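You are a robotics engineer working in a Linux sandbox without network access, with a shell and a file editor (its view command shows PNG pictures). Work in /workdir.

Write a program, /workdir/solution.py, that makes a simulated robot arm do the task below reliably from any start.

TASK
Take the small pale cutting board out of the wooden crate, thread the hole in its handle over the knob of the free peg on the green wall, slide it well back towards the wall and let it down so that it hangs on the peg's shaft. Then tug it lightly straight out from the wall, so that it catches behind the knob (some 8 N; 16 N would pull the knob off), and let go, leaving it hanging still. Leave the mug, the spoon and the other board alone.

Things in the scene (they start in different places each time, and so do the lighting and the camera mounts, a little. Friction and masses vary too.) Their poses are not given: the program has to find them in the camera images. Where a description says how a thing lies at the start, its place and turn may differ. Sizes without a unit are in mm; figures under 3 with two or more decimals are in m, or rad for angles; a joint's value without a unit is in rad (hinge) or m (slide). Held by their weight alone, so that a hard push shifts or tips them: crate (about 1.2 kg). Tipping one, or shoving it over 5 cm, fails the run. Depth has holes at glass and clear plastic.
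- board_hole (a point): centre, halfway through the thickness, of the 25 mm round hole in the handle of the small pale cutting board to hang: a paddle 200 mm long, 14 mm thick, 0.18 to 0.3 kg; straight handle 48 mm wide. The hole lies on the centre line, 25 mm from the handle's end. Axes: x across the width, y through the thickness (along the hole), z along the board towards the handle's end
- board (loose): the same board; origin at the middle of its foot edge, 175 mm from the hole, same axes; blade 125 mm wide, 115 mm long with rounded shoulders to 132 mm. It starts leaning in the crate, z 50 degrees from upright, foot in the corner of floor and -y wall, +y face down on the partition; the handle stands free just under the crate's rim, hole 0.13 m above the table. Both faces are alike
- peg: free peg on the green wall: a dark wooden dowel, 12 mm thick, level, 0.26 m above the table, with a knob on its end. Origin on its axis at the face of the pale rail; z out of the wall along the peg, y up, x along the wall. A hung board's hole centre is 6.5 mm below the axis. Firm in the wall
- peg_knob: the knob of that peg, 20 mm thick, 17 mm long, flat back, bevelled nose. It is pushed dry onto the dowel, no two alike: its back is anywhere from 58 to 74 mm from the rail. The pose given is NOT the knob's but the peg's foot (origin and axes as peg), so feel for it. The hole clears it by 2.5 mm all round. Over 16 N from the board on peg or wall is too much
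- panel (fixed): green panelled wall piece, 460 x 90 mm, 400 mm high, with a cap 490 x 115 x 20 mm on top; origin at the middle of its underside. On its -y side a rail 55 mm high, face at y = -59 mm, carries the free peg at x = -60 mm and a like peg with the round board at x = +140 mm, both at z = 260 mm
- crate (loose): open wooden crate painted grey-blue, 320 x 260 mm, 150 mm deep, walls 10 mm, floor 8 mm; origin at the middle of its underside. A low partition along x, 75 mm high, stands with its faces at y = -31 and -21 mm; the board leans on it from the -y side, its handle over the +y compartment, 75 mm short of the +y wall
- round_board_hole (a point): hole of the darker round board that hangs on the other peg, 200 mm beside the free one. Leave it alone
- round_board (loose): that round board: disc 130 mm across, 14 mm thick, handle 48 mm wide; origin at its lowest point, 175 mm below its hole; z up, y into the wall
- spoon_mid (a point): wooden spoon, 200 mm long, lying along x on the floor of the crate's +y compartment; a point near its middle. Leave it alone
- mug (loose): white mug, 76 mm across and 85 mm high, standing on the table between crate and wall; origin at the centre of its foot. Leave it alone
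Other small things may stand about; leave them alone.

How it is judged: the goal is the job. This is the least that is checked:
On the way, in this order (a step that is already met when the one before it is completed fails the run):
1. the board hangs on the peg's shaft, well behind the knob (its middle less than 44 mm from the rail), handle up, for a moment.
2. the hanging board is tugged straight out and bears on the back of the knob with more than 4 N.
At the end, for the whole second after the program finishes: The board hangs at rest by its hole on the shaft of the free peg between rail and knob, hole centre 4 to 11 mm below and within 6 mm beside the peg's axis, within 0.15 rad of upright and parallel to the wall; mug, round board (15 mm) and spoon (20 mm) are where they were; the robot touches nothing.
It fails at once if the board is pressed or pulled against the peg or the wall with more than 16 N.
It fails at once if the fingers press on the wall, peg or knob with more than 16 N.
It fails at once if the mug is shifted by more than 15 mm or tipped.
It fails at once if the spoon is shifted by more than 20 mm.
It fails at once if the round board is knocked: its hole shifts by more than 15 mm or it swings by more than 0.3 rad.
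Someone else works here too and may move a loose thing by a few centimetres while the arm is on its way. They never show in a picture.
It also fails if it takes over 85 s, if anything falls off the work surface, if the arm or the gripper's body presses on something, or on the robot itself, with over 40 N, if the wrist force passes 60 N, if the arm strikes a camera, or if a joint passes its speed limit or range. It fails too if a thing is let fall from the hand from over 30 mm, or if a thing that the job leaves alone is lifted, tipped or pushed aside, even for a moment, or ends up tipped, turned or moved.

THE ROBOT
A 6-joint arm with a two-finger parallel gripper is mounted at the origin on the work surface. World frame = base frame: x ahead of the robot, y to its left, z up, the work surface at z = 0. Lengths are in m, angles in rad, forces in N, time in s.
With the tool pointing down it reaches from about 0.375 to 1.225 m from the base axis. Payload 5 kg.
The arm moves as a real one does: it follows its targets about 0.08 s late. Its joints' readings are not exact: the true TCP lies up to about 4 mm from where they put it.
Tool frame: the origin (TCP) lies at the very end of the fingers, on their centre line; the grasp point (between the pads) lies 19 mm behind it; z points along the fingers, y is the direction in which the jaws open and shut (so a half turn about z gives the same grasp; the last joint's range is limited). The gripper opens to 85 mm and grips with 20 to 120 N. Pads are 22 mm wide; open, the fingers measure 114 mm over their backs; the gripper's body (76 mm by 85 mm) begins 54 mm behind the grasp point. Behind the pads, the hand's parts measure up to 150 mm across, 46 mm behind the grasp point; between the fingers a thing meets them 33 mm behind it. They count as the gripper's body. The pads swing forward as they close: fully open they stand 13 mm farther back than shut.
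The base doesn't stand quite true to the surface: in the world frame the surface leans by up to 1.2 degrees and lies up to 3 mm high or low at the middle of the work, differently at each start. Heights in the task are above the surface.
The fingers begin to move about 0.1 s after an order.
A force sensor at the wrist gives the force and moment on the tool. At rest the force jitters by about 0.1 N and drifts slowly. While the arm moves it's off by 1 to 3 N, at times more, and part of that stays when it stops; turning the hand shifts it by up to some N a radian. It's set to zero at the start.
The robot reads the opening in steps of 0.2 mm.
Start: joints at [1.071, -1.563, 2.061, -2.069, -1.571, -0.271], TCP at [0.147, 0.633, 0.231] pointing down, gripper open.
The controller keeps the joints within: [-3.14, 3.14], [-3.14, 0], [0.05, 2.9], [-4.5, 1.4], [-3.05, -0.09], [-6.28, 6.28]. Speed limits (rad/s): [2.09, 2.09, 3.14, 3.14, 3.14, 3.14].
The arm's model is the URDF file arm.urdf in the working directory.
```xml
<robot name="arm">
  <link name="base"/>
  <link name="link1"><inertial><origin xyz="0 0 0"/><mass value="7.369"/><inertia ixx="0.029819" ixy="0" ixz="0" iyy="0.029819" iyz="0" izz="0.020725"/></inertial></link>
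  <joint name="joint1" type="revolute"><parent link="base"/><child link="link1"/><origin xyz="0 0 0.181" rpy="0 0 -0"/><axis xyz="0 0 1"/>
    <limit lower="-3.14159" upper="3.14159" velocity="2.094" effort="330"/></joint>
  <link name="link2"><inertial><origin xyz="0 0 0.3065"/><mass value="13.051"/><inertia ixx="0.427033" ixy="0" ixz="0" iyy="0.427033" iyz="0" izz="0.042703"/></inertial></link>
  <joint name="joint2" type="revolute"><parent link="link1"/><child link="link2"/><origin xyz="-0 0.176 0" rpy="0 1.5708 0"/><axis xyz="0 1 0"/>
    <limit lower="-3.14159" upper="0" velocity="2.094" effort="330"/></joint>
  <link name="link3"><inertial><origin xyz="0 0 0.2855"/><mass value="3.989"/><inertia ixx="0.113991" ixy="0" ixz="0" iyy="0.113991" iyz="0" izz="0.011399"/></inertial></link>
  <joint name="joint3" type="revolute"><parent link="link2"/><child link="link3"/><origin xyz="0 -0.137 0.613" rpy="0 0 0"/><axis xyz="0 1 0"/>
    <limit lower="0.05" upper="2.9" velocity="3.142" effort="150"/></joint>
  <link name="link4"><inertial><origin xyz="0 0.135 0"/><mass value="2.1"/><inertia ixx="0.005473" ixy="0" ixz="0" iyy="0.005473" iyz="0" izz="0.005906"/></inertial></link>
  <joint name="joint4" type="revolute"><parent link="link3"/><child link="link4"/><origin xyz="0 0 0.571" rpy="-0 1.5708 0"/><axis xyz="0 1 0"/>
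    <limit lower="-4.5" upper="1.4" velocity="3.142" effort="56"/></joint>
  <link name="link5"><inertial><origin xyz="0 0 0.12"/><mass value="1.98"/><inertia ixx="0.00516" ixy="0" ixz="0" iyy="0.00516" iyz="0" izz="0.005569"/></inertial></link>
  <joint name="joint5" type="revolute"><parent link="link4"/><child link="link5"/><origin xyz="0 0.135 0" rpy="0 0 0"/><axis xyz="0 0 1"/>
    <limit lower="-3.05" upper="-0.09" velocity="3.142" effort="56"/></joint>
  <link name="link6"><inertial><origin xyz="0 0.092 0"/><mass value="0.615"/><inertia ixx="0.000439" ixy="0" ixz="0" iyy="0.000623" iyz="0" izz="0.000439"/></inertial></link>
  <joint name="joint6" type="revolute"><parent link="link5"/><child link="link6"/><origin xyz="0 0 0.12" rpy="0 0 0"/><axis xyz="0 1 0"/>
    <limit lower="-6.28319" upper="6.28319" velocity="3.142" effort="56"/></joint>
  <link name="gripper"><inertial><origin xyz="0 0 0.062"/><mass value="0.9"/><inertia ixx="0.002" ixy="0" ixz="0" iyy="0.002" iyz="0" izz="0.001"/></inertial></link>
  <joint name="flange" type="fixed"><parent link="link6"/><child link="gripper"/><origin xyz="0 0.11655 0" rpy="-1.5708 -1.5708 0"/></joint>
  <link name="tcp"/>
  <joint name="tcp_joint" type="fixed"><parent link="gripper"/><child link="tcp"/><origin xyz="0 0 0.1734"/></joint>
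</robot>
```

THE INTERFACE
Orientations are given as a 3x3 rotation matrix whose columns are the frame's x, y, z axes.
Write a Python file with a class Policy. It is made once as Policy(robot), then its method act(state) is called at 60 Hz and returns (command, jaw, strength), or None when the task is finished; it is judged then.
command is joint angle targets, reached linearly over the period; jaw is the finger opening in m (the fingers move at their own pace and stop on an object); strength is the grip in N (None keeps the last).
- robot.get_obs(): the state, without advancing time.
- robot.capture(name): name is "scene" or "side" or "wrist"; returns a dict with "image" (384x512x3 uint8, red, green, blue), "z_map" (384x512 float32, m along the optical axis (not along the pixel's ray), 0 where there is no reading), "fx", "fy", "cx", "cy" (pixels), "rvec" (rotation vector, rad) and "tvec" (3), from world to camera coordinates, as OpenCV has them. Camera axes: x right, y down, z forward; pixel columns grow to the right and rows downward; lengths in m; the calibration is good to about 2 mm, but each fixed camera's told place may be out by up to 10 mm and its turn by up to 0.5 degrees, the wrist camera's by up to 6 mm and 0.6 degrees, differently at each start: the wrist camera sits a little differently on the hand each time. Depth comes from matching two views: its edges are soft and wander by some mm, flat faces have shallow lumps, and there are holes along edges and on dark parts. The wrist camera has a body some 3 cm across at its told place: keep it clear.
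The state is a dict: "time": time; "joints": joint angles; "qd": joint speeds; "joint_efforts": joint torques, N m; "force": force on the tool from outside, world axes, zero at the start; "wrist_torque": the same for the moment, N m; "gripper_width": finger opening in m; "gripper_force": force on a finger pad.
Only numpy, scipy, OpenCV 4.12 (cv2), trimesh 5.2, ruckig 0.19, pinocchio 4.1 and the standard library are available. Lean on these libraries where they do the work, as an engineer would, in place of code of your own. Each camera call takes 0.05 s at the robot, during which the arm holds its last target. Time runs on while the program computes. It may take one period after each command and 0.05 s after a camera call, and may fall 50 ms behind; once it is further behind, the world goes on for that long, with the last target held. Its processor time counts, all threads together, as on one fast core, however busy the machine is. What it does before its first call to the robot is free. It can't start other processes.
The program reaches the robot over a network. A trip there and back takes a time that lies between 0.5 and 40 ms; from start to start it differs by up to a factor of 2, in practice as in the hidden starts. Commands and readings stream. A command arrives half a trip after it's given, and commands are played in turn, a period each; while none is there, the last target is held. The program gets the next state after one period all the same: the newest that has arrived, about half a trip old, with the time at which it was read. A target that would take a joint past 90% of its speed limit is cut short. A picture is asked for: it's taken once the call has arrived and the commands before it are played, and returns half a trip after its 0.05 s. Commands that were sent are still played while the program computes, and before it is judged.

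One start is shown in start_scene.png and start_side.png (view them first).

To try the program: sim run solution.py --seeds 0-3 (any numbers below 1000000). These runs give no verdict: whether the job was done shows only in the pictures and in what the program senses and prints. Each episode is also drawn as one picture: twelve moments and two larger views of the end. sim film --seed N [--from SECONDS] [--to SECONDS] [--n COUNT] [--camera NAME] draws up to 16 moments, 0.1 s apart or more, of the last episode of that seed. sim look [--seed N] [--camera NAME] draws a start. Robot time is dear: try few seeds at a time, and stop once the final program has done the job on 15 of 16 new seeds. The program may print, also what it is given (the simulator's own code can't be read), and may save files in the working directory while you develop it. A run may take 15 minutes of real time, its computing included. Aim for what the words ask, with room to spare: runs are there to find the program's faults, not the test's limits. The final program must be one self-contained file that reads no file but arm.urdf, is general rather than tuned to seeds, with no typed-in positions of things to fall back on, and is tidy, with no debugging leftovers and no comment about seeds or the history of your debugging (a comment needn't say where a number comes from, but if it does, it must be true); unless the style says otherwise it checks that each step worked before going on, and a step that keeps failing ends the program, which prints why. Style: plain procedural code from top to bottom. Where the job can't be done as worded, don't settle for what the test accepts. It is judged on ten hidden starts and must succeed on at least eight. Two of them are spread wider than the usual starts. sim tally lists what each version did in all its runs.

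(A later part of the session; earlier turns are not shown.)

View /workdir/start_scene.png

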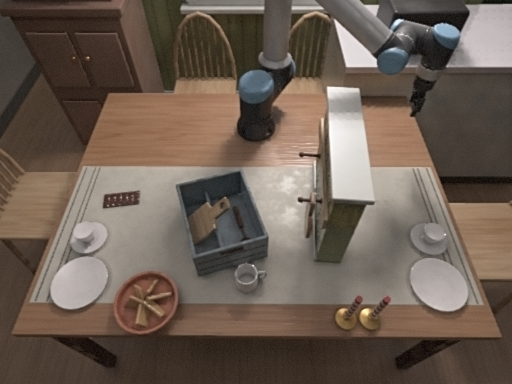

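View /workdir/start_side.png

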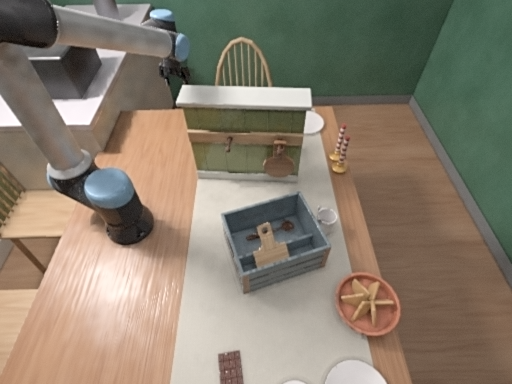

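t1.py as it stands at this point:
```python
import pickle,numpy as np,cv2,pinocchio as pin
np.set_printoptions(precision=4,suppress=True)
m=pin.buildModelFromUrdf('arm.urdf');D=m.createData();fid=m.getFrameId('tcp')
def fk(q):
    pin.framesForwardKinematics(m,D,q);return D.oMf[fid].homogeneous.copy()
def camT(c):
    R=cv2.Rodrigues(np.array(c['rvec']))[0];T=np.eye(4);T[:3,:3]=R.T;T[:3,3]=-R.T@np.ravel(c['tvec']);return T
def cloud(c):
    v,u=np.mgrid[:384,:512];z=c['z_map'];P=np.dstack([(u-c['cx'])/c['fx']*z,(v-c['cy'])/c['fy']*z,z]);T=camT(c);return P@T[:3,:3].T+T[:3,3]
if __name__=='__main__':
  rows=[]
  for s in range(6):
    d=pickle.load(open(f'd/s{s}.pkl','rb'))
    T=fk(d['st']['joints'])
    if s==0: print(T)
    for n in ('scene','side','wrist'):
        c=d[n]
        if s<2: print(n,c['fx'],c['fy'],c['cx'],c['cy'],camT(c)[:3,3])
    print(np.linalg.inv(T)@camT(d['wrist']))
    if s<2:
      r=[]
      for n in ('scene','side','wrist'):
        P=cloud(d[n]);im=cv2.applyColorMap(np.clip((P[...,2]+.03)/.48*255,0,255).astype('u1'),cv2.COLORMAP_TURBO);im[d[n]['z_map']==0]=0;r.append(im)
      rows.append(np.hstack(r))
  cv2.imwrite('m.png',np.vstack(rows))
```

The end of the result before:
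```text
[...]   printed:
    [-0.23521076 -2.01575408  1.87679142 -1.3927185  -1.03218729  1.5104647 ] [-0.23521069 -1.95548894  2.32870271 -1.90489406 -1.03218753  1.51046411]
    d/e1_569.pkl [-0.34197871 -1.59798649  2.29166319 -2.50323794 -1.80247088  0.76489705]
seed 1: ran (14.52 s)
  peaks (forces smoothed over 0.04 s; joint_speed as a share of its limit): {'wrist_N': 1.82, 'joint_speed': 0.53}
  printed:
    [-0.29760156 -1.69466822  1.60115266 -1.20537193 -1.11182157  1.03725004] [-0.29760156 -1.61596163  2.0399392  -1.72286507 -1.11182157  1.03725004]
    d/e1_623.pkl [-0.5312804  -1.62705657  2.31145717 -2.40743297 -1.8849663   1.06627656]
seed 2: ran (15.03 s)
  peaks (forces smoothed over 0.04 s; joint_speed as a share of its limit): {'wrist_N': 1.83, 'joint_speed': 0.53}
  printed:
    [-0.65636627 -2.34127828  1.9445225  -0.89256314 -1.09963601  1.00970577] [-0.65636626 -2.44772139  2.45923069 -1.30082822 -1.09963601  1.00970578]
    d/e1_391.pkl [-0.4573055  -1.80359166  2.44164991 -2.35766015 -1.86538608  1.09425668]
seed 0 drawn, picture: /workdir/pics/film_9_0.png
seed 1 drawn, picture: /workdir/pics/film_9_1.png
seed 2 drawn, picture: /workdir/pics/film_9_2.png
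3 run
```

```bash
cd /workdir; python3 -c "
from t1 import *
d=pickle.load(open('d/e1_569.pkl','rb'))
r=[]
for ks in (['p0','p1','p2'],['p3','b0','b1']):
  r.append(np.hstack([d[k]['image'][...,::-1] for k in ks]))
  x=[]
  for k in ks:
    z=d[k]['z_map'];im=cv2.applyColorMap(np.clip((z-.1)/.3*255,0,255).astype('u1'),cv2.COLORMAP_TURBO);im[z==0]=0;x.append(im)
  r.append(np.hstack(x))
cv2.imwrite('m.png',np.vstack(r))
"
```

View /workdir/m.png

View /workdir/pics/film_9_2.png

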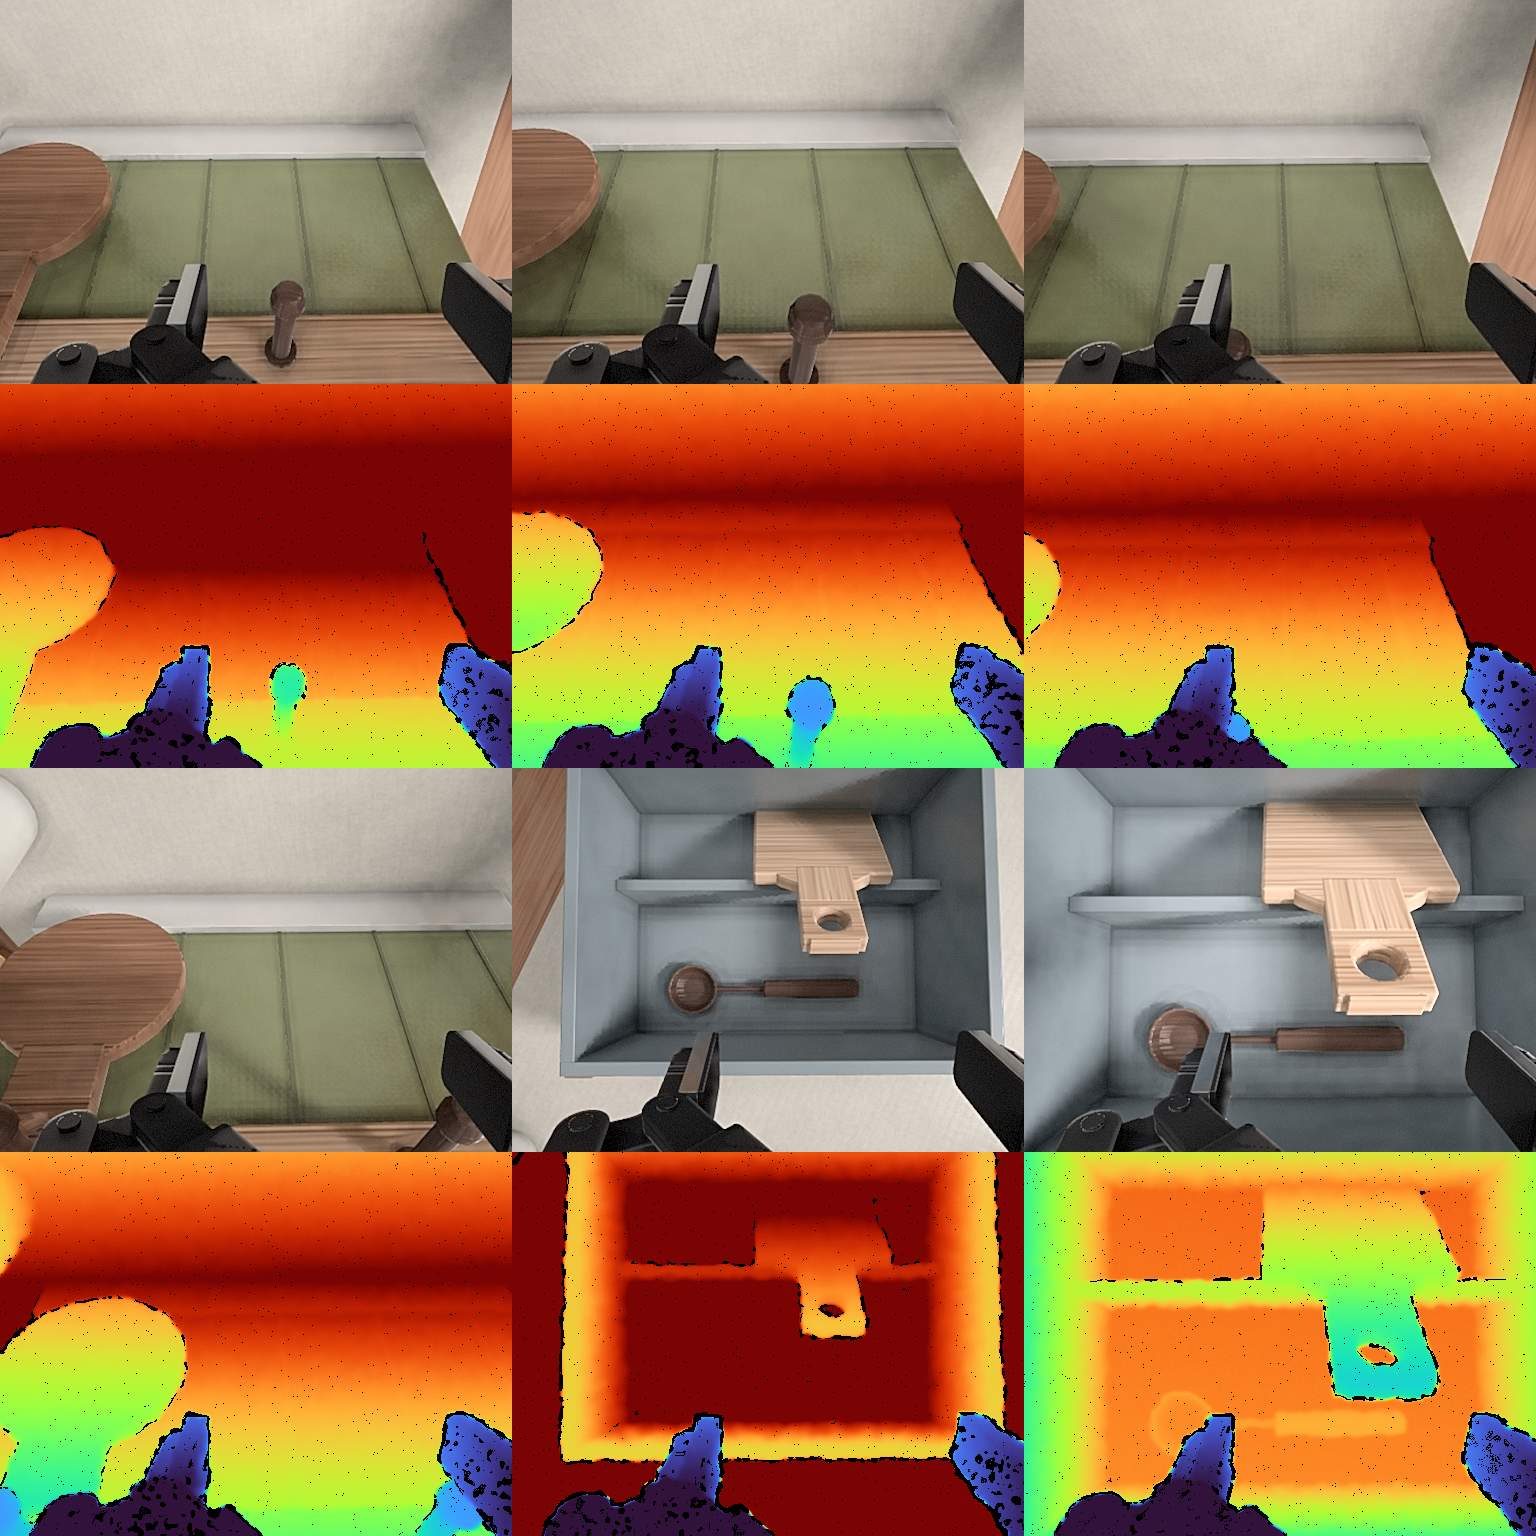

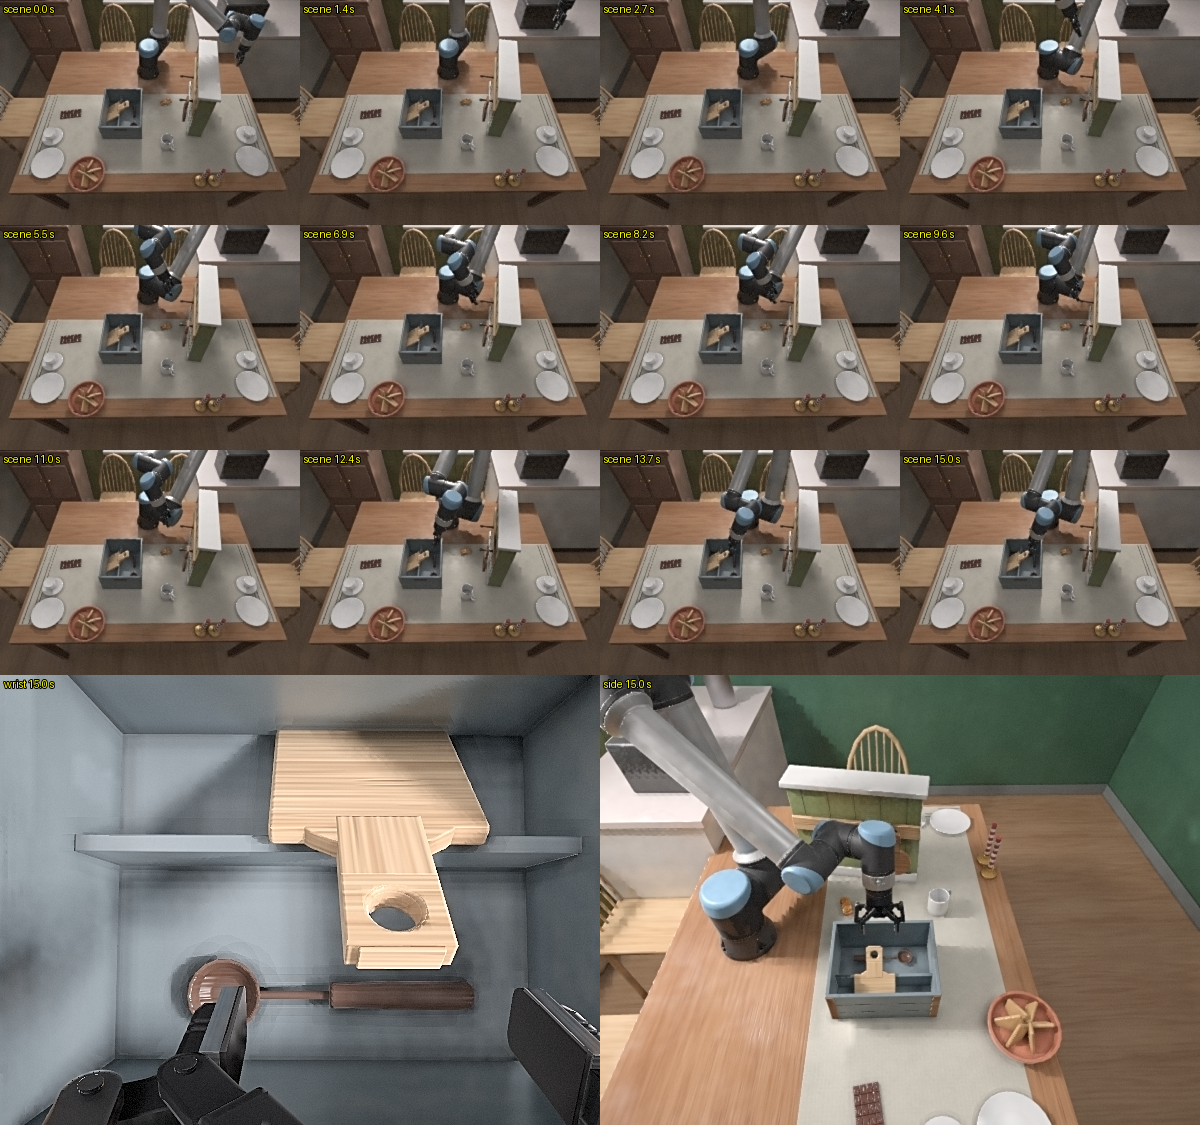

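```bash
cd /workdir; cat > t3.py <<'E'
exec(open('base.py').read())
import pickle,glob
np.set_printoptions(precision=2,suppress=True)
rows=[];crops=[]
for f in sorted(glob.glob('d/e1*')):
    d=pickle.load(open(f,'rb'));peg=d['wall']@shift(-.06,-.059,.26)
    im=np.full((400,1500,3),255,'u1')
    for k,col in zip(('p0','p1','p4'),((0,0,255),(0,160,0),(255,0,0))):
        c=d[k];P=apply(inv(peg),cloud(c))[c['z_map']>0]
        W=P[(abs(P[:,1]-.014)<.02)&(P[:,2]<-.04)&(P[:,2]>-.2)&(P[:,0]<.1)&(P[:,0]>-.15)]
        m,n=fit_plane(W,(.004,.002,.002));n*=np.sign(n[1])
        Tb=P[(abs(P[:,2]+.26)<.02)&(P[:,1]<-.02)];m2,n2=fit_plane(Tb,(.004,.002,.002));n2*=np.sign(n2[2])
        Rl=P[(abs(P[:,1])<.02)&(abs(P[:,2])<.015)&(abs(P[:,0])>.025)&(abs(P[:,0])<.1)]
        print(f,k,n*57.3,'wall',m@n*1e3,np.std((W-m)@n)*1e3,'rail',np.median(Rl@n)*1e3 if len(Rl) else 0,'table',n2*57.3,m2@n2*1e3,n@n2*57.3)
        Q=P[(abs(P[:,0])<.03)&(abs(P[:,2])<.025)&(P[:,1]>-.11)&(P[:,1]<.02)]
        for p in Q:
            cv2.circle(im,(int(650+p[1]*6e3),int(200-p[2]*6e3)),0,col)
            if p[1]<-.01: cv2.circle(im,(int(1000+p[0]*6e3),int(200-p[2]*6e3)),0,col)
    c=d['p1'];u=apply(inv(c['pose']),apply(peg,np.array([0,-.07,0])));u=(u[:2]/u[2]*c['fx']+[c['cx'],c['cy']]).astype(int)
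    im[:,1200:]=cv2.resize(cv2.getRectSubPix(c['image'][...,::-1].copy(),(75,100),tuple(map(float,u))),None,fx=4,fy=4,interpolation=cv2.INTER_CUBIC)
    rows.append(im)
cv2.imwrite('m.png',np.vstack(rows))
E
python3 t3.py
```

View /workdir/m.png

```text
d/e1_391.pkl p0 [-0.52 57.3  -0.52] wall 14.211872578119477 1.300323760339102 rail 0.5457373980178558 table [-0.18  0.61 57.3 ] -262.3317908964088 0.09350376046957179
d/e1_391.pkl p1 [-0.5  57.29 -0.63] wall 14.576522923253192 1.2707166876897187 rail 0.6008089307433496 table [-0.25  0.57 57.3 ] -262.15637035962254 -0.058568233379988205
d/e1_391.pkl p4 [-0.49 57.3  -0.57] wall 14.188080339547964 1.0508180409847094 rail 0.2754869315267506 table [-0.27  0.36 57.3 ] -261.70401149588326 -0.2060195692443436
d/e1_569.pkl p0 [ 0.16 57.3  -0.41] wall 15.591541710046727 1.236908489912945 rail 1.8018999237708087 table [-1.12  0.43 57.29] -258.96351649239176 0.01111930914033092
d/e1_569.pkl p1 [ 0.15 57.3  -0.42] wall 15.752080693601213 1.2546563109137745 rail 1.7957200205842383 table [-1.13  0.35 57.29] -258.66906351380095 -0.07496113526091548
d/e1_569.pkl p4 [ 0.18 57.3  -0.32] wall 15.460337911320787 1.1145645820140129 rail 1.7033047714131953 table [-1.15  0.52 57.29] -258.8118147126571 0.20183885184957376
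d/e1_623.pkl p0 [-0.84 57.29 -0.17] wall 15.616306958426675 1.2902418655363868 rail 2.032116411569783 table [-0.23  0.38 57.3 ] -252.9244403010754 0.20701382533478851
d/e1_623.pkl p1 [-0.81 57.29 -0.26] wall 15.865742835920852 1.2891440171440818 rail 2.0619014596009717 table [-0.26  0.35 57.3 ] -252.8994050600536 0.0989834096361083
d/e1_623.pkl p4 [-0.86 57.29 -0.35] wall 15.910711704240663 1.0471994819344095 rail 1.9382807929821262 table [-0.26  0.58 57.3 ] -252.88064569529357 0.23648991922000306
```

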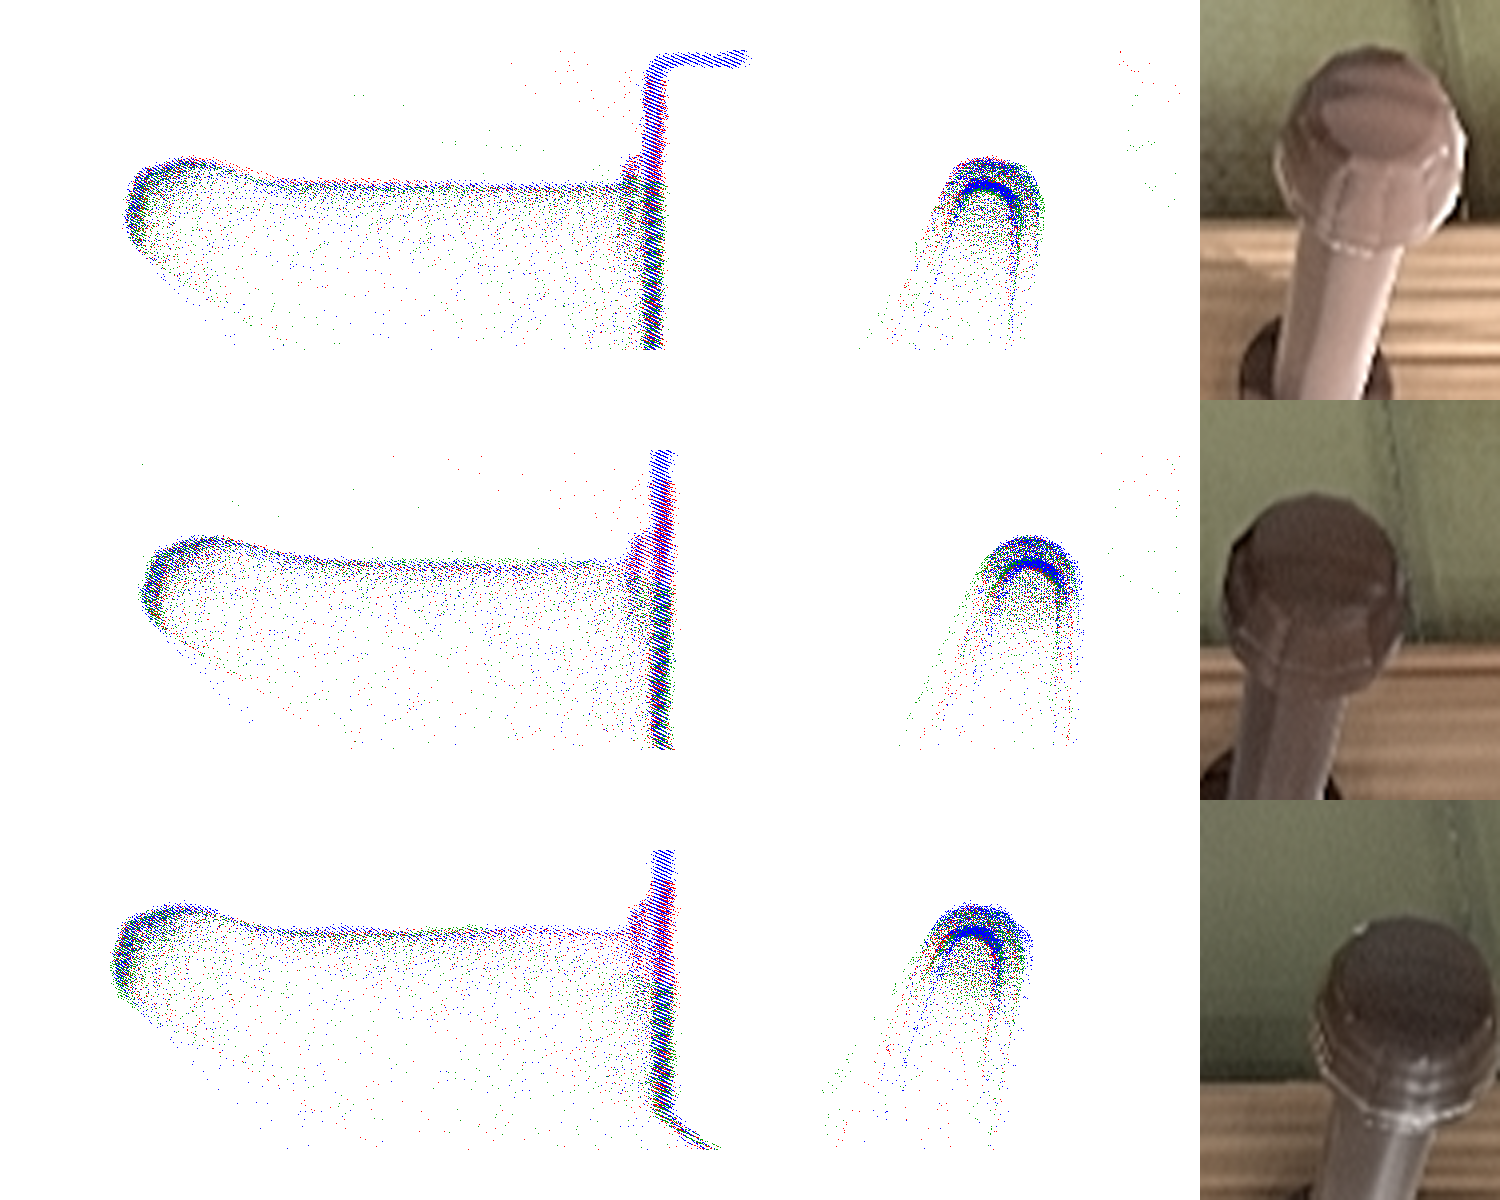

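```bash
cd /workdir; cat > solution.py <<'E'
"""Take the cutting board out of the crate and hang it on the free peg.

The wall, crate and peg frames all have x along the wall, y towards or into it
and z up. The board's frame sits in the centre of its hole and has these same
axes once it hangs. The handle is gripped across its width, level with the
hole, so a pull along the peg does not twist the grip and the knob passes under
the hand. Knob and hole are measured by the wrist camera with the hand turned
the same way, so that the errors of camera mount and arm cancel.

Every step is a generator that yields once per control period.
"""
from collections import deque
from types import SimpleNamespace

import cv2
import numpy as np
import pinocchio as pin
from numpy.linalg import inv, norm
from scipy import ndimage
from scipy.optimize import least_squares

DT = 1 / 60
X, Y, Z = np.eye(3)
TRIES = 3

# The things, m and rad.
CAP_SIZE, CAP_HEIGHT = (0.490, 0.115), 0.420
CRATE_SIZE, CRATE_HEIGHT = (0.320, 0.260), 0.150
PEG_ON_WALL = (-0.060, -0.059, 0.260)
PANEL_BEHIND_RAIL = 0.014
DOWEL_RADIUS, KNOB_RADIUS, KNOB_LENGTH = 0.006, 0.010, 0.017
KNOB_BACK_RANGE = (0.058, 0.074)
HALF_THICK, HANDLE_WIDTH = 0.007, 0.048
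HOLE_IN_CRATE, LEAN = (0.0, 0.020, 0.130), np.radians(50)
HANG_DROP = 0.0065

# The hand and the way the job is done.
OPEN, LOOSE, PAD_HALF_WIDTH = 0.085, 0.062, 0.011
GRIP = 80.0
HAND_DIP = np.radians(60)      # fingers below the horizontal, board upright
HANG_DISTANCE = 0.028          # middle of the board from the rail
TUG = 8.0

MODEL = pin.buildModelFromUrdf("arm.urdf")
DATA = MODEL.createData()
TCP = MODEL.getFrameId("tcp")
Q_LOW = np.array([-3.14, -3.14, 0.05, -4.5, -3.05, -6.28])
Q_HIGH = np.array([3.14, 0.0, 2.9, 1.4, -0.09, 6.28])
JOINT_SPEED = np.array([1.1, 1.1, 1.4, 1.6, 1.6, 2.0])


class Failure(Exception):
    """A step went wrong in a way that the program cannot put right."""


# ---------------------------------------------------------------- geometry

def pose(rotation, position):
    T = np.eye(4)
    T[:3, :3], T[:3, 3] = rotation, position
    return T


def shift(x, y, z):
    return pose(np.eye(3), (x, y, z))


def pitch(angle):
    return pose(pin.exp3(angle * X), (0, 0, 0))


def apply(T, points):
    return points @ T[:3, :3].T + T[:3, 3]


def frame(y, z, origin):
    """The frame with this y axis whose z axis is as near to z as it can be."""
    y = y / norm(y)
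    x = np.cross(y, z) / norm(np.cross(y, z))
    return pose(np.column_stack([x, y, np.cross(x, y)]), origin)


def fit_plane(points, towards, tolerances):
    """Centre and normal of a plane, refitted to ever closer points."""
    near = points
    for tolerance in tolerances:
        if len(near) < 50:
            raise Failure("too few depth readings on a flat face")
        centre = near.mean(axis=0)
        normal = np.linalg.eigh(np.cov(near.T))[1][:, 0]
        near = points[np.abs((points - centre) @ normal) < tolerance]
    return centre, normal * np.sign(normal @ towards)


def in_box(points, low, high):
    return np.all((points > low) & (points < high), axis=-1)


def fk(q):
    pin.framesForwardKinematics(MODEL, DATA, q)
    return DATA.oMf[TCP].homogeneous.copy()


def ik(T, q):
    q = q.copy()
    for _ in range(100):
        now = fk(q)
        error = np.r_[T[:3, 3] - now[:3, 3], pin.log3(T[:3, :3] @ now[:3, :3].T)]
        if np.abs(error).max() < 1e-6:
            if np.any(q < Q_LOW + 0.02) or np.any(q > Q_HIGH - 0.02):
                break
            return q
        J = pin.computeFrameJacobian(MODEL, DATA, q, TCP, pin.LOCAL_WORLD_ALIGNED)
        step = np.linalg.solve(J.T @ J + 1e-6 * np.eye(6), J.T @ error)
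        q += step * min(1.0, 0.3 / np.abs(step).max())
    raise Failure(f"the arm cannot reach {T[:3, 3].round(3)}")


# The tool in the board's frame; the camera is on the side away from the wall.
GRASP = (shift(0, 0, 0.005) @ pitch(-HAND_DIP)
         @ pose(np.column_stack([-Z, -X, Y]), 0.018 * Y))


# ------------------------------------------------------------------ motion

def wait(seconds):
    for _ in range(round(seconds / DT)):
        yield


def ramp(seconds):
    """Minimum-jerk progress from 0 to 1; its peak rate is 1.875 / seconds."""
    s = np.linspace(0, 1, int(max(seconds, 0.3) / DT) + 1)[1:]
    return s**3 * (10 - 15 * s + 6 * s**2)


def force(arm, periods=2):
    return np.mean(list(arm.forces)[-periods:], axis=0)


def resting_force(arm):
    yield from wait(0.4)
    return force(arm, 12)


def move_joints(arm, q):
    start = arm.q
    for s in ramp(1.875 * np.max(np.abs(q - start) / JOINT_SPEED)):
        arm.q = start + s * (q - start)
        yield


def move(arm, goal, speed=0.4, limit=25.0):
    """Move straight to a tool pose; stop if the force changes by over limit."""
    start, zero = fk(arm.q), force(arm, 6)
    way = goal[:3, 3] - start[:3, 3]
    turn = pin.log3(goal[:3, :3] @ start[:3, :3].T)
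    seconds = max(1.875 * norm(way) / speed, 1.875 * norm(turn) / 1.0, np.sqrt(5 * norm(way)))
    for s in ramp(seconds):
        if norm(force(arm) - zero) > limit:
            arm.q = np.array(arm.state["joints"])
            return False
        arm.q = ik(pose(pin.exp3(s * turn) @ start[:3, :3], start[:3, 3] + s * way), arm.q)
        yield
    return True


def travel(arm, goal, speed=0.4, limit=25.0):
    """A move through what should be free space."""
    if not (yield from move(arm, goal, speed, limit)):
        raise Failure(f"met something on the way to {goal[:3, 3].round(3)}")


def nudge(arm, way):
    T = fk(arm.q)
    T[:3, 3] += way
    arm.q = ik(T, arm.q)


def set_jaw(arm, width):
    """Order an opening and wait until the fingers stand still."""
    arm.jaw = width
    yield from wait(0.25)
    for _ in range(20):
        before = arm.state["gripper_width"]
        yield from wait(0.1)
        if abs(arm.state["gripper_width"] - before) < 0.0003:
            break


def holds_handle(arm):
    return (abs(arm.state["gripper_width"] - HANDLE_WIDTH) < 0.004
            and arm.state["gripper_force"] > 5)


# -------------------------------------------------------------- perception

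def capture(arm, name):
    """A picture with the camera's pose and a world point (or NaN) per pixel."""
    shot = arm.robot.capture(name)
    rotation = cv2.Rodrigues(np.asarray(shot["rvec"], float))[0]
    camera = inv(pose(rotation, np.ravel(shot["tvec"])))
    if name == "wrist":
        camera[:3, 3] -= fk(arm.q)[:3, :3] @ arm.mount_error
    depth = np.where(shot["z_map"] > 0, shot["z_map"], np.nan)
    v, u = np.indices(depth.shape)
    rays = np.dstack([(u - shot["cx"]) / shot["fx"], (v - shot["cy"]) / shot["fy"], np.ones(u.shape)])
    rays = rays @ camera[:3, :3].T
    return SimpleNamespace(image=shot["image"], depth=depth, eye=camera[:3, 3], rays=rays,
                           points=camera[:3, 3] + rays * depth[..., None])


def look(arm):
    yield from wait(0.35)
    view = capture(arm, "wrist")
    return view


def find_mount_error(arm):
    """How far the wrist camera sees the open fingers from where they are."""
    points = apply(inv(fk(arm.q)), capture(arm, "wrist").points)
    pad = points[in_box(points, (-0.02, 0.03, -0.045), (0.02, 0.06, -0.02))]
    if len(pad) < 300:
        raise Failure("the wrist camera does not see the fingers")
    face = np.median(pad[np.abs(pad[:, 0]) < 0.004, 1])
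    edge = np.median(pad[np.abs(pad[:, 1] - face - 0.005) < 0.002, 0])
    return np.array([edge - PAD_HALF_WIDTH, face - arm.state["gripper_width"] / 2, 0.0])


def find_rectangle(points, height, size):
    """Centre and short axis of the rectangle of this size at this height."""
    flat = points[np.abs(points[:, 2] - height) < 0.018, :2]
    if len(flat) == 0:
        return None
    cells = tuple(((flat - flat.min(axis=0)) / 0.005).astype(int).T)
    grid = np.zeros(np.max(cells, axis=1) + 1, np.uint8)
    grid[cells] = 1
    labels = cv2.connectedComponents(cv2.dilate(grid, np.ones((5, 5))))[1][cells]
    best, least = None, 0.07
    for label in np.flatnonzero(np.bincount(labels) > 150):
        centre, sides, angle = cv2.minAreaRect(flat[labels == label].astype(np.float32))
        angle = np.radians(angle + 90 * (sides[0] < sides[1]))
        misfit = abs(max(sides) - size[0]) + abs(min(sides) - size[1])
        if misfit < least:
            best, least = (np.r_[centre, 0], np.array([-np.sin(angle), np.cos(angle), 0])), misfit
    return best


def survey(arm):
    """Rough frames of the wall and the crate, from the fixed cameras."""
    cap = rim = None
    for name in ("scene", "side") * TRIES:
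        points = capture(arm, name).points
        points = points[in_box(points, (0.0, -0.8, -0.05), (1.15, 0.8, 0.5))]
        low = points[in_box(points, (0.2, -0.6, -0.04), (0.9, 0.6, 0.04))]
        centre, up = fit_plane(low[::5], Z, (0.02, 0.008, 0.005, 0.004))
        table = frame(np.cross(up, X), up, centre)
        points = apply(inv(table), points)
        found = (find_rectangle(points, CAP_HEIGHT, CAP_SIZE),
                 find_rectangle(points, CRATE_HEIGHT - 0.005, CRATE_SIZE))
        frames = [f and (table @ frame(f[1], Z, f[0]),) for f in found]
        cap, rim = cap or frames[0], rim or frames[1]
        if cap and rim:
            across = cap[0][:3, 3] - rim[0][:3, 3]
            return [frame(T[:3, 1] * np.sign(T[:3, 1] @ across), up, T[:3, 3]) for T, in (cap, rim)]
    raise Failure("cannot find the " + ("crate" if cap else "wall"))


def peg_distance(points, x, z, nose):
    """Signed distance to a peg along y through (x, z) that ends at y = nose."""
    radius = np.hypot(points[:, 0] - x, points[:, 2] - z)
    along = points[:, 1] - nose
    bevel = (radius - 0.007 - 0.6 * along) / np.hypot(1, 0.6)
    knob = np.max([radius - KNOB_RADIUS, -along, along - KNOB_LENGTH, bevel], axis=0)
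    return np.minimum(knob, np.maximum(radius - DOWEL_RADIUS, -along))


def find_peg(views, rough):
    """The peg's frame and the y of the knob's nose in it, or None."""
    points = np.concatenate([view.points[::2, ::2].reshape(-1, 3) for view in views])
    local = apply(inv(rough), points)
    panel = points[in_box(local, (-0.14, -0.012, -0.19), (0.10, 0.045, -0.045))]
    centre, inward = fit_plane(panel, rough[:3, 1], (0.006, 0.003, 0.003))
    peg = frame(inward, rough[:3, 2], rough[:3, 3])
    peg = peg @ shift(0, apply(inv(peg), centre)[1] - PANEL_BEHIND_RAIL, 0)

    local = np.concatenate([apply(inv(peg), view.points[smooth(view)]) for view in views])
    local = local[in_box(local, (-0.04, -0.10, -0.035), (0.04, -0.010, 0.035))]
    if len(local) < 200:
        return None
    x, _, z = np.median(local, axis=0)
    guess = (x, z - 0.005, np.percentile(local[:, 1], 3))
    fit = least_squares(lambda p: peg_distance(local, *p), guess,
                        loss="cauchy", f_scale=0.001, x_scale=0.001)
    x, z, nose = fit.x
    if (np.median(np.abs(fit.fun)) > 0.0015
            or not KNOB_BACK_RANGE[0] - 0.004 < -nose - KNOB_LENGTH < KNOB_BACK_RANGE[1] + 0.004):
        return None
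    return peg @ shift(x, 0, z), nose


def smooth(view):
    """The pixels that are not on a soft depth edge."""
    depth = cv2.medianBlur(np.nan_to_num(view.depth).astype(np.float32), 3)
    steps = cv2.morphologyEx(depth, cv2.MORPH_GRADIENT, np.ones((5, 5)))
    return (steps < 0.008) & np.isfinite(view.depth)


def find_board(view, rough, reach):
    """The board's frame, looked for within reach of a rough one, or None."""
    local = apply(inv(rough), view.points)
    red, _, blue = np.moveaxis(view.image.astype(int), 2, 0)
    wood = (red > blue + 15) & smooth(view) & in_box(
        local, (-0.065 - reach, -0.015 - reach, -0.15), (0.065 + reach, reach, 0.03 + reach))
    if wood.sum() < 1000:
        return None
    counts, levels = np.histogram(local[wood][:, 1], np.arange(-0.12, 0.12, 0.008))
    wood &= np.abs(local[..., 1] - levels[counts.argmax()] - 0.004) < 0.015
    centre, normal = fit_plane(view.points[wood][::3], rough[:3, 1], (0.005, 0.003, 0.002, 0.002))

    # What is seen through the hole is symmetric about the hole's centre.
    behind = (view.points - centre) @ normal
    face = ndimage.binary_closing(np.abs(behind) < 0.004, iterations=1)
    labels, count = ndimage.label((behind > 0.025) | np.isnan(behind))
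    to_middle = ((centre - view.eye) @ normal + HALF_THICK) / (view.rays @ normal)
    middle = view.eye + view.rays * to_middle[..., None]
    for label in np.flatnonzero(np.bincount(labels.ravel()) > 40)[1:]:
        opening = middle[labels == label]
        hole = opening.mean(axis=0)
        if norm(hole - rough[:3, 3]) > 1.5 * reach or not 0.012 < np.ptp(opening @ rough[:3, 0]) < 0.028:
            continue
        board = frame(normal, rough[:3, 2], hole)
        on_face = apply(inv(board), view.points[face & np.isfinite(behind)])
        if in_box(on_face, (-0.02, -1, -0.04), (0.02, 1, -0.015)).sum() > 200:
            return board
    return None


# ------------------------------------------------------------------- steps

def swing_over_wall(arm, goal):
    """Rise above the wall, swing round to its front and come down to goal."""
    above = fk(arm.q)
    above[2, 3] = CAP_HEIGHT + 0.13
    yield from travel(arm, above, 0.6)
    above = shift(0, 0, above[2, 3] - goal[2, 3]) @ goal
    guess = arm.q.copy()
    guess[0] = np.arctan2(goal[1, 3], goal[0, 3]) - 0.5
    heading = np.arctan2(-goal[0, 0], goal[1, 0]) % (2 * np.pi)
    guess[5] = guess[0] + 3 * np.pi / 2 - heading
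    yield from move_joints(arm, ik(above, guess))
    yield from travel(arm, goal, 0.5)


def measure_peg(arm, rough):
    """Look at the peg from afar, then closely with the hand as it will thread."""
    for _ in range(TRIES):
        found = find_peg([(yield from look(arm))], rough)
        if found is None:
            continue
        peg, nose = found
        views = []
        for offset in ((0.0, -0.045, 0.025), (0.012, -0.030, 0.010), (0.0, -0.025, 0.025)):
            yield from travel(arm, peg @ shift(0, nose, 0) @ shift(*offset) @ GRASP)
            views.append((yield from look(arm)))
        found = find_peg(views, peg)
        if found is not None:
            return found
    raise Failure("cannot make out the free peg")


def take_board(arm, crate):
    """Grip the handle; look again at every stage in case it has been moved."""
    board = crate @ shift(*HOLE_IN_CRATE) @ pitch(-LEAN)
    for _ in range(TRIES + 2):
        for distance, reach in ((0.15, 0.08), (0.06, 0.05), (0.0, 0.02)):
            arrived = yield from move(arm, board @ GRASP @ shift(0, 0, -distance),
                                      0.4 if distance else 0.12, 25.0 if distance else 6.0)
            seen = find_board((yield from look(arm)), board, reach) if arrived else None
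            if seen is None:
                break
            seen = frame(seen[:3, 1], crate[:3, 2], seen[:3, 3])
            moved = norm(seen[:3, 3] - board[:3, 3])
            board = seen
            if moved > (0.004 if distance == 0 else 0.01) and distance < 0.1:
                break
        else:
            yield from set_jaw(arm, 0.0)
            if holds_handle(arm):
                return board
            yield from set_jaw(arm, OPEN)
        yield from travel(arm, fk(arm.q) @ shift(0, 0, min(0.0, distance - 0.10)))
    raise Failure("cannot get hold of the board's handle")


def lift_out(arm, crate):
    """Draw the foot away from the crate's wall, then lift it over the rim."""
    for way, speed in (((0, 0.015, 0.030), 0.08), ((0, 0.010, 0.200), 0.3)):
        yield from travel(arm, shift(*crate[:3, :3] @ way) @ fk(arm.q), speed, 15.0)
    if not holds_handle(arm):
        raise Failure("the board slipped out of the hand")


def measure_hold(arm):
    """The board's frame in the tool's."""
    for _ in range(TRIES):
        views = [(yield from look(arm))]
        tool = fk(arm.q)
        board = find_board(views[0], tool @ inv(GRASP), 0.02)
        if board is not None:
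            return inv(tool) @ frame(board[:3, 1], np.cross(board[:3, 1], tool[:3, 1]), board[:3, 3])
    raise Failure("cannot make out the hole of the board in the hand")


def feel(arm, direction, distance, speed, limit):
    """Creep along direction until the force changes by limit; return the change."""
    zero = yield from resting_force(arm)
    for _ in range(int(distance / speed / DT)):
        change = force(arm) - zero
        if norm(change) > limit:
            arm.q = np.array(arm.state["joints"])
            return change
        nudge(arm, direction * speed * DT)
        yield
    return None


def job(arm):
    wall, crate = survey(arm)
    arm.mount_error = find_mount_error(arm)
    rough = wall @ shift(*PEG_ON_WALL)
    yield from swing_over_wall(arm, rough @ shift(0, -0.155, 0.035) @ GRASP)
    peg, nose = yield from measure_peg(arm, rough)
    print(arm.mount_error, inv(rough) @ peg[:, 3], nose, force(arm, 10))
    yield from travel(arm, peg @ shift(0, -0.16, 0.06) @ GRASP)
    yield from take_board(arm, crate)
    yield from lift_out(arm, crate)
    yield from travel(arm, peg @ shift(0, nose - 0.045, 0.07) @ GRASP)
    held = yield from measure_hold(arm)
    print(GRASP @ held)
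    yield from travel(arm, peg @ shift(0, nose - 0.02, 0.03) @ inv(held))
    held = yield from measure_hold(arm)
    print(GRASP @ held)
    yield from travel(arm, peg @ shift(0, nose - HALF_THICK - 0.004, 0) @ inv(held), 0.08)
    yield from look(arm)
    hit = yield from feel(arm, peg[:3, 1], 0.024, 0.005, 5)
    yield from look(arm)
    print(hit, arm.state["time"])
    if hit is not None:
        return
    yield from travel(arm, peg @ shift(0, -HANG_DISTANCE, 0) @ inv(held), 0.03, 5)
    print((yield from feel(arm, -peg[:3, 2], 0.010, 0.002, 4)), inv(peg) @ fk(arm.q) @ held[:, 3], arm.state["time"])
    yield from look(arm)
    nudge(arm, peg[:3, 2] * 0.001)
    print((yield from feel(arm, -peg[:3, 1], 0.050, 0.003, 6)), inv(peg) @ fk(arm.q) @ held[:, 3], arm.state["time"])
    yield from look(arm)


class Policy:
    def __init__(self, robot):
        self.arm = SimpleNamespace(robot=robot, state=None, q=None, jaw=OPEN,
                                   forces=deque(maxlen=30), mount_error=np.zeros(3))
        self.steps = job(self.arm)

    def act(self, state):
        arm = self.arm
        arm.state = state
        arm.forces.append(np.array(state["force"]))
        if arm.q is None:
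            arm.q = np.array(state["joints"])
        try:
            next(self.steps)
        except StopIteration:
            return None
        except Failure as why:
            print(f"Stopped at {state['time']:.1f} s: {why}")
            return None
        return arm.q, arm.jaw, GRIP
E
cat > mkdev.sh <<'E'
# dev.py = solution.py + recorder
cp solution.py dev.py
cat $1 >> dev.py </dev/null
cat >> dev.py <<'F'

import pickle
np.set_printoptions(precision=4, suppress=True, linewidth=150)
_P = Policy
class _R:
    def __init__(s, r, o): s.r, s.o = r, o
    def capture(s, n):
        c = s.r.capture(n); s.o.shots.append((n, dict(c), s.o.arm.q.copy(), s.o.arm.state['time'])); return c
class Policy(_P):
    def __init__(s, r):
        s.shots, s.log = [], []
        _P.__init__(s, _R(r, s))
    def act(s, st):
        try: out = _P.act(s, st)
        except Exception:
            import traceback; print(traceback.format_exc()); out = None
        g = s.steps; nm = []
        while g is not None and hasattr(g, 'gi_code'): nm.append(g.gi_code.co_name); g = g.gi_yieldfrom
        s.log.append((st, s.arm.q.copy(), '/'.join(nm[1:])))
        if out is None:
            fn = 'd/r_%d.pkl' % (abs(s.shots[0][1]['tvec'][0]) * 1e6); print(fn)
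            pickle.dump((s.shots, s.log), open(fn, 'wb'))
        return out
F
E
cat > t4.py <<'E'
from solution import *
import pickle,glob,time
np.set_printoptions(precision=2,suppress=True)
def mk(c,q,me=np.zeros(3),n='wrist'):
    return capture(SimpleNamespace(robot=SimpleNamespace(capture=lambda n:c),q=q,mount_error=me),n)
if __name__=='__main__':
  print(GRASP)
  for s in range(6):
    d=pickle.load(open(f'd/s{s}.pkl','rb'))
    arm=SimpleNamespace(robot=SimpleNamespace(capture=lambda n:d[n]),q=d['st']['joints'],mount_error=np.zeros(3),state=d['st'])
    t=time.time();w,c=survey(arm);print(s,find_mount_error(arm)*1e3,w[:3,3],w[:3,1],c[:3,3],c[:3,1],time.time()-t)
  for f in sorted(glob.glob('d/e1*')):
    d=pickle.load(open(f,'rb'));rough=d['wall']@shift(*PEG_ON_WALL)
    arm=SimpleNamespace(robot=SimpleNamespace(capture=lambda n:d['start']),q=d['start']['st']['joints'],mount_error=np.zeros(3),state=d['start']['st']);print(find_mount_error(arm)*1e3)
    for k in('p0','p1','p4'):
        t=time.time();r=find_peg([mk(d[k],d[k]['st']['joints'])],rough)
        print(f,k,r and ((inv(rough)@r[0])[:3,3]*1e3,r[1]*1e3),time.time()-t)
    b=d['crate']@shift(*HOLE_IN_CRATE)@pitch(-LEAN)
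    for k in('b0','b1'):
        t=time.time();r=find_board(mk(d[k],d[k]['st']['joints']),b,.08)
        print(k,r is not None and ((inv(b)@r)[:3,3]*1e3,pin.log3((inv(b)@r)[:3,:3])*57.3),time.time()-t)
E
python3 t4.py
```

```text
[[ 0.   -1.    0.    0.  ]
 [-0.87  0.    0.5   0.01]
 [-0.5   0.   -0.87 -0.01]
 [ 0.    0.    0.    1.  ]]
0 [-3.96  2.58  0.  ] [0.57 0.41 0.01] [0.19 0.98 0.02] [ 0.62 -0.14  0.  ] [-0.41  0.91  0.02] 0.19025540351867676
1 [-3.   -3.69  0.  ] [ 0.62  0.34 -0.  ] [-0.17  0.98  0.  ] [ 0.53 -0.26 -0.  ] [0.06 1.   0.  ] 0.14045429229736328
2 [-5.6   0.89  0.  ] [0.39 0.35 0.01] [0.16 0.99 0.02] [ 0.47 -0.17 -0.  ] [0.   1.   0.02] 0.1709425449371338
3 [-0.03  0.16  0.  ] [ 0.52  0.38 -0.  ] [-0.03  1.    0.  ] [ 0.48 -0.13 -0.01] [0.07 1.   0.  ] 0.16860342025756836
4 [0.79 0.04 0.  ] [0.55 0.36 0.02] [ 0.17  0.99 -0.01] [ 0.48 -0.07  0.02] [-0.36  0.93  0.  ] 0.15832161903381348
5 [2.61 2.1  0.  ] [0.55 0.37 0.01] [0.08 1.   0.01] [ 0.48 -0.26 -0.  ] [0.03 1.   0.01] 0.16486597061157227
[-5.51  0.87  0.  ]
d/e1_391.pkl p0 (array([-3.49,  0.15, -4.1 ]), np.float64(-85.40681746055343)) 0.12058305740356445
d/e1_391.pkl p1 (array([-2.73,  0.48, -4.64]), np.float64(-85.69944812285966)) 0.09506797790527344
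d/e1_391.pkl p4 (array([-2.96,  0.13, -4.12]), np.float64(-85.80724224816746)) 0.08380365371704102
b0 (array([-20.71,   2.71,  -3.86]), array([-0.75,  0.  , -0.18])) 0.16827797889709473
b1 (array([-20.35,   3.43,  -4.76]), array([-0.8, -0. ,  0. ])) 0.15425825119018555
[-4.08  2.75  0.  ]
d/e1_569.pkl p0 (array([ 3.7 ,  1.5 , -0.66]), np.float64(-83.73359899580167)) 0.06516838073730469
d/e1_569.pkl p1 (array([ 4.15,  1.73, -0.42]), np.float64(-84.2409949762907)) 0.08421182632446289
d/e1_569.pkl p4 (array([ 5.25,  1.44, -0.31]), np.float64(-83.95063851878915)) 0.07118797302246094
b0 (array([-29.31,  -0.53,  -3.06]), array([-0.71,  0.  , -0.14])) 0.11975741386413574
b1 (array([-29.12,  -0.53,  -2.72]), array([-0.67, -0.  ,  0.09])) 0.11358380317687988
[-2.95 -3.67  0.  ]
d/e1_623.pkl p0 (array([-6.87,  1.47,  4.97]), np.float64(-88.90859157503648)) 0.10500121116638184
d/e1_623.pkl p1 (array([-6.15,  1.77,  4.7 ]), np.float64(-89.09518416033507)) 0.12339973449707031
d/e1_623.pkl p4 (array([-5.39,  1.79,  5.04]), np.float64(-89.12662720964961)) 0.12046980857849121
b0 (array([1.08, 0.41, 4.7 ]), array([-0.49, -0.  ,  0.32])) 0.15810036659240723
b1 (array([1.03, 0.82, 4.66]), array([-0.49, -0.  ,  0.51])) 0.15110158920288086
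```

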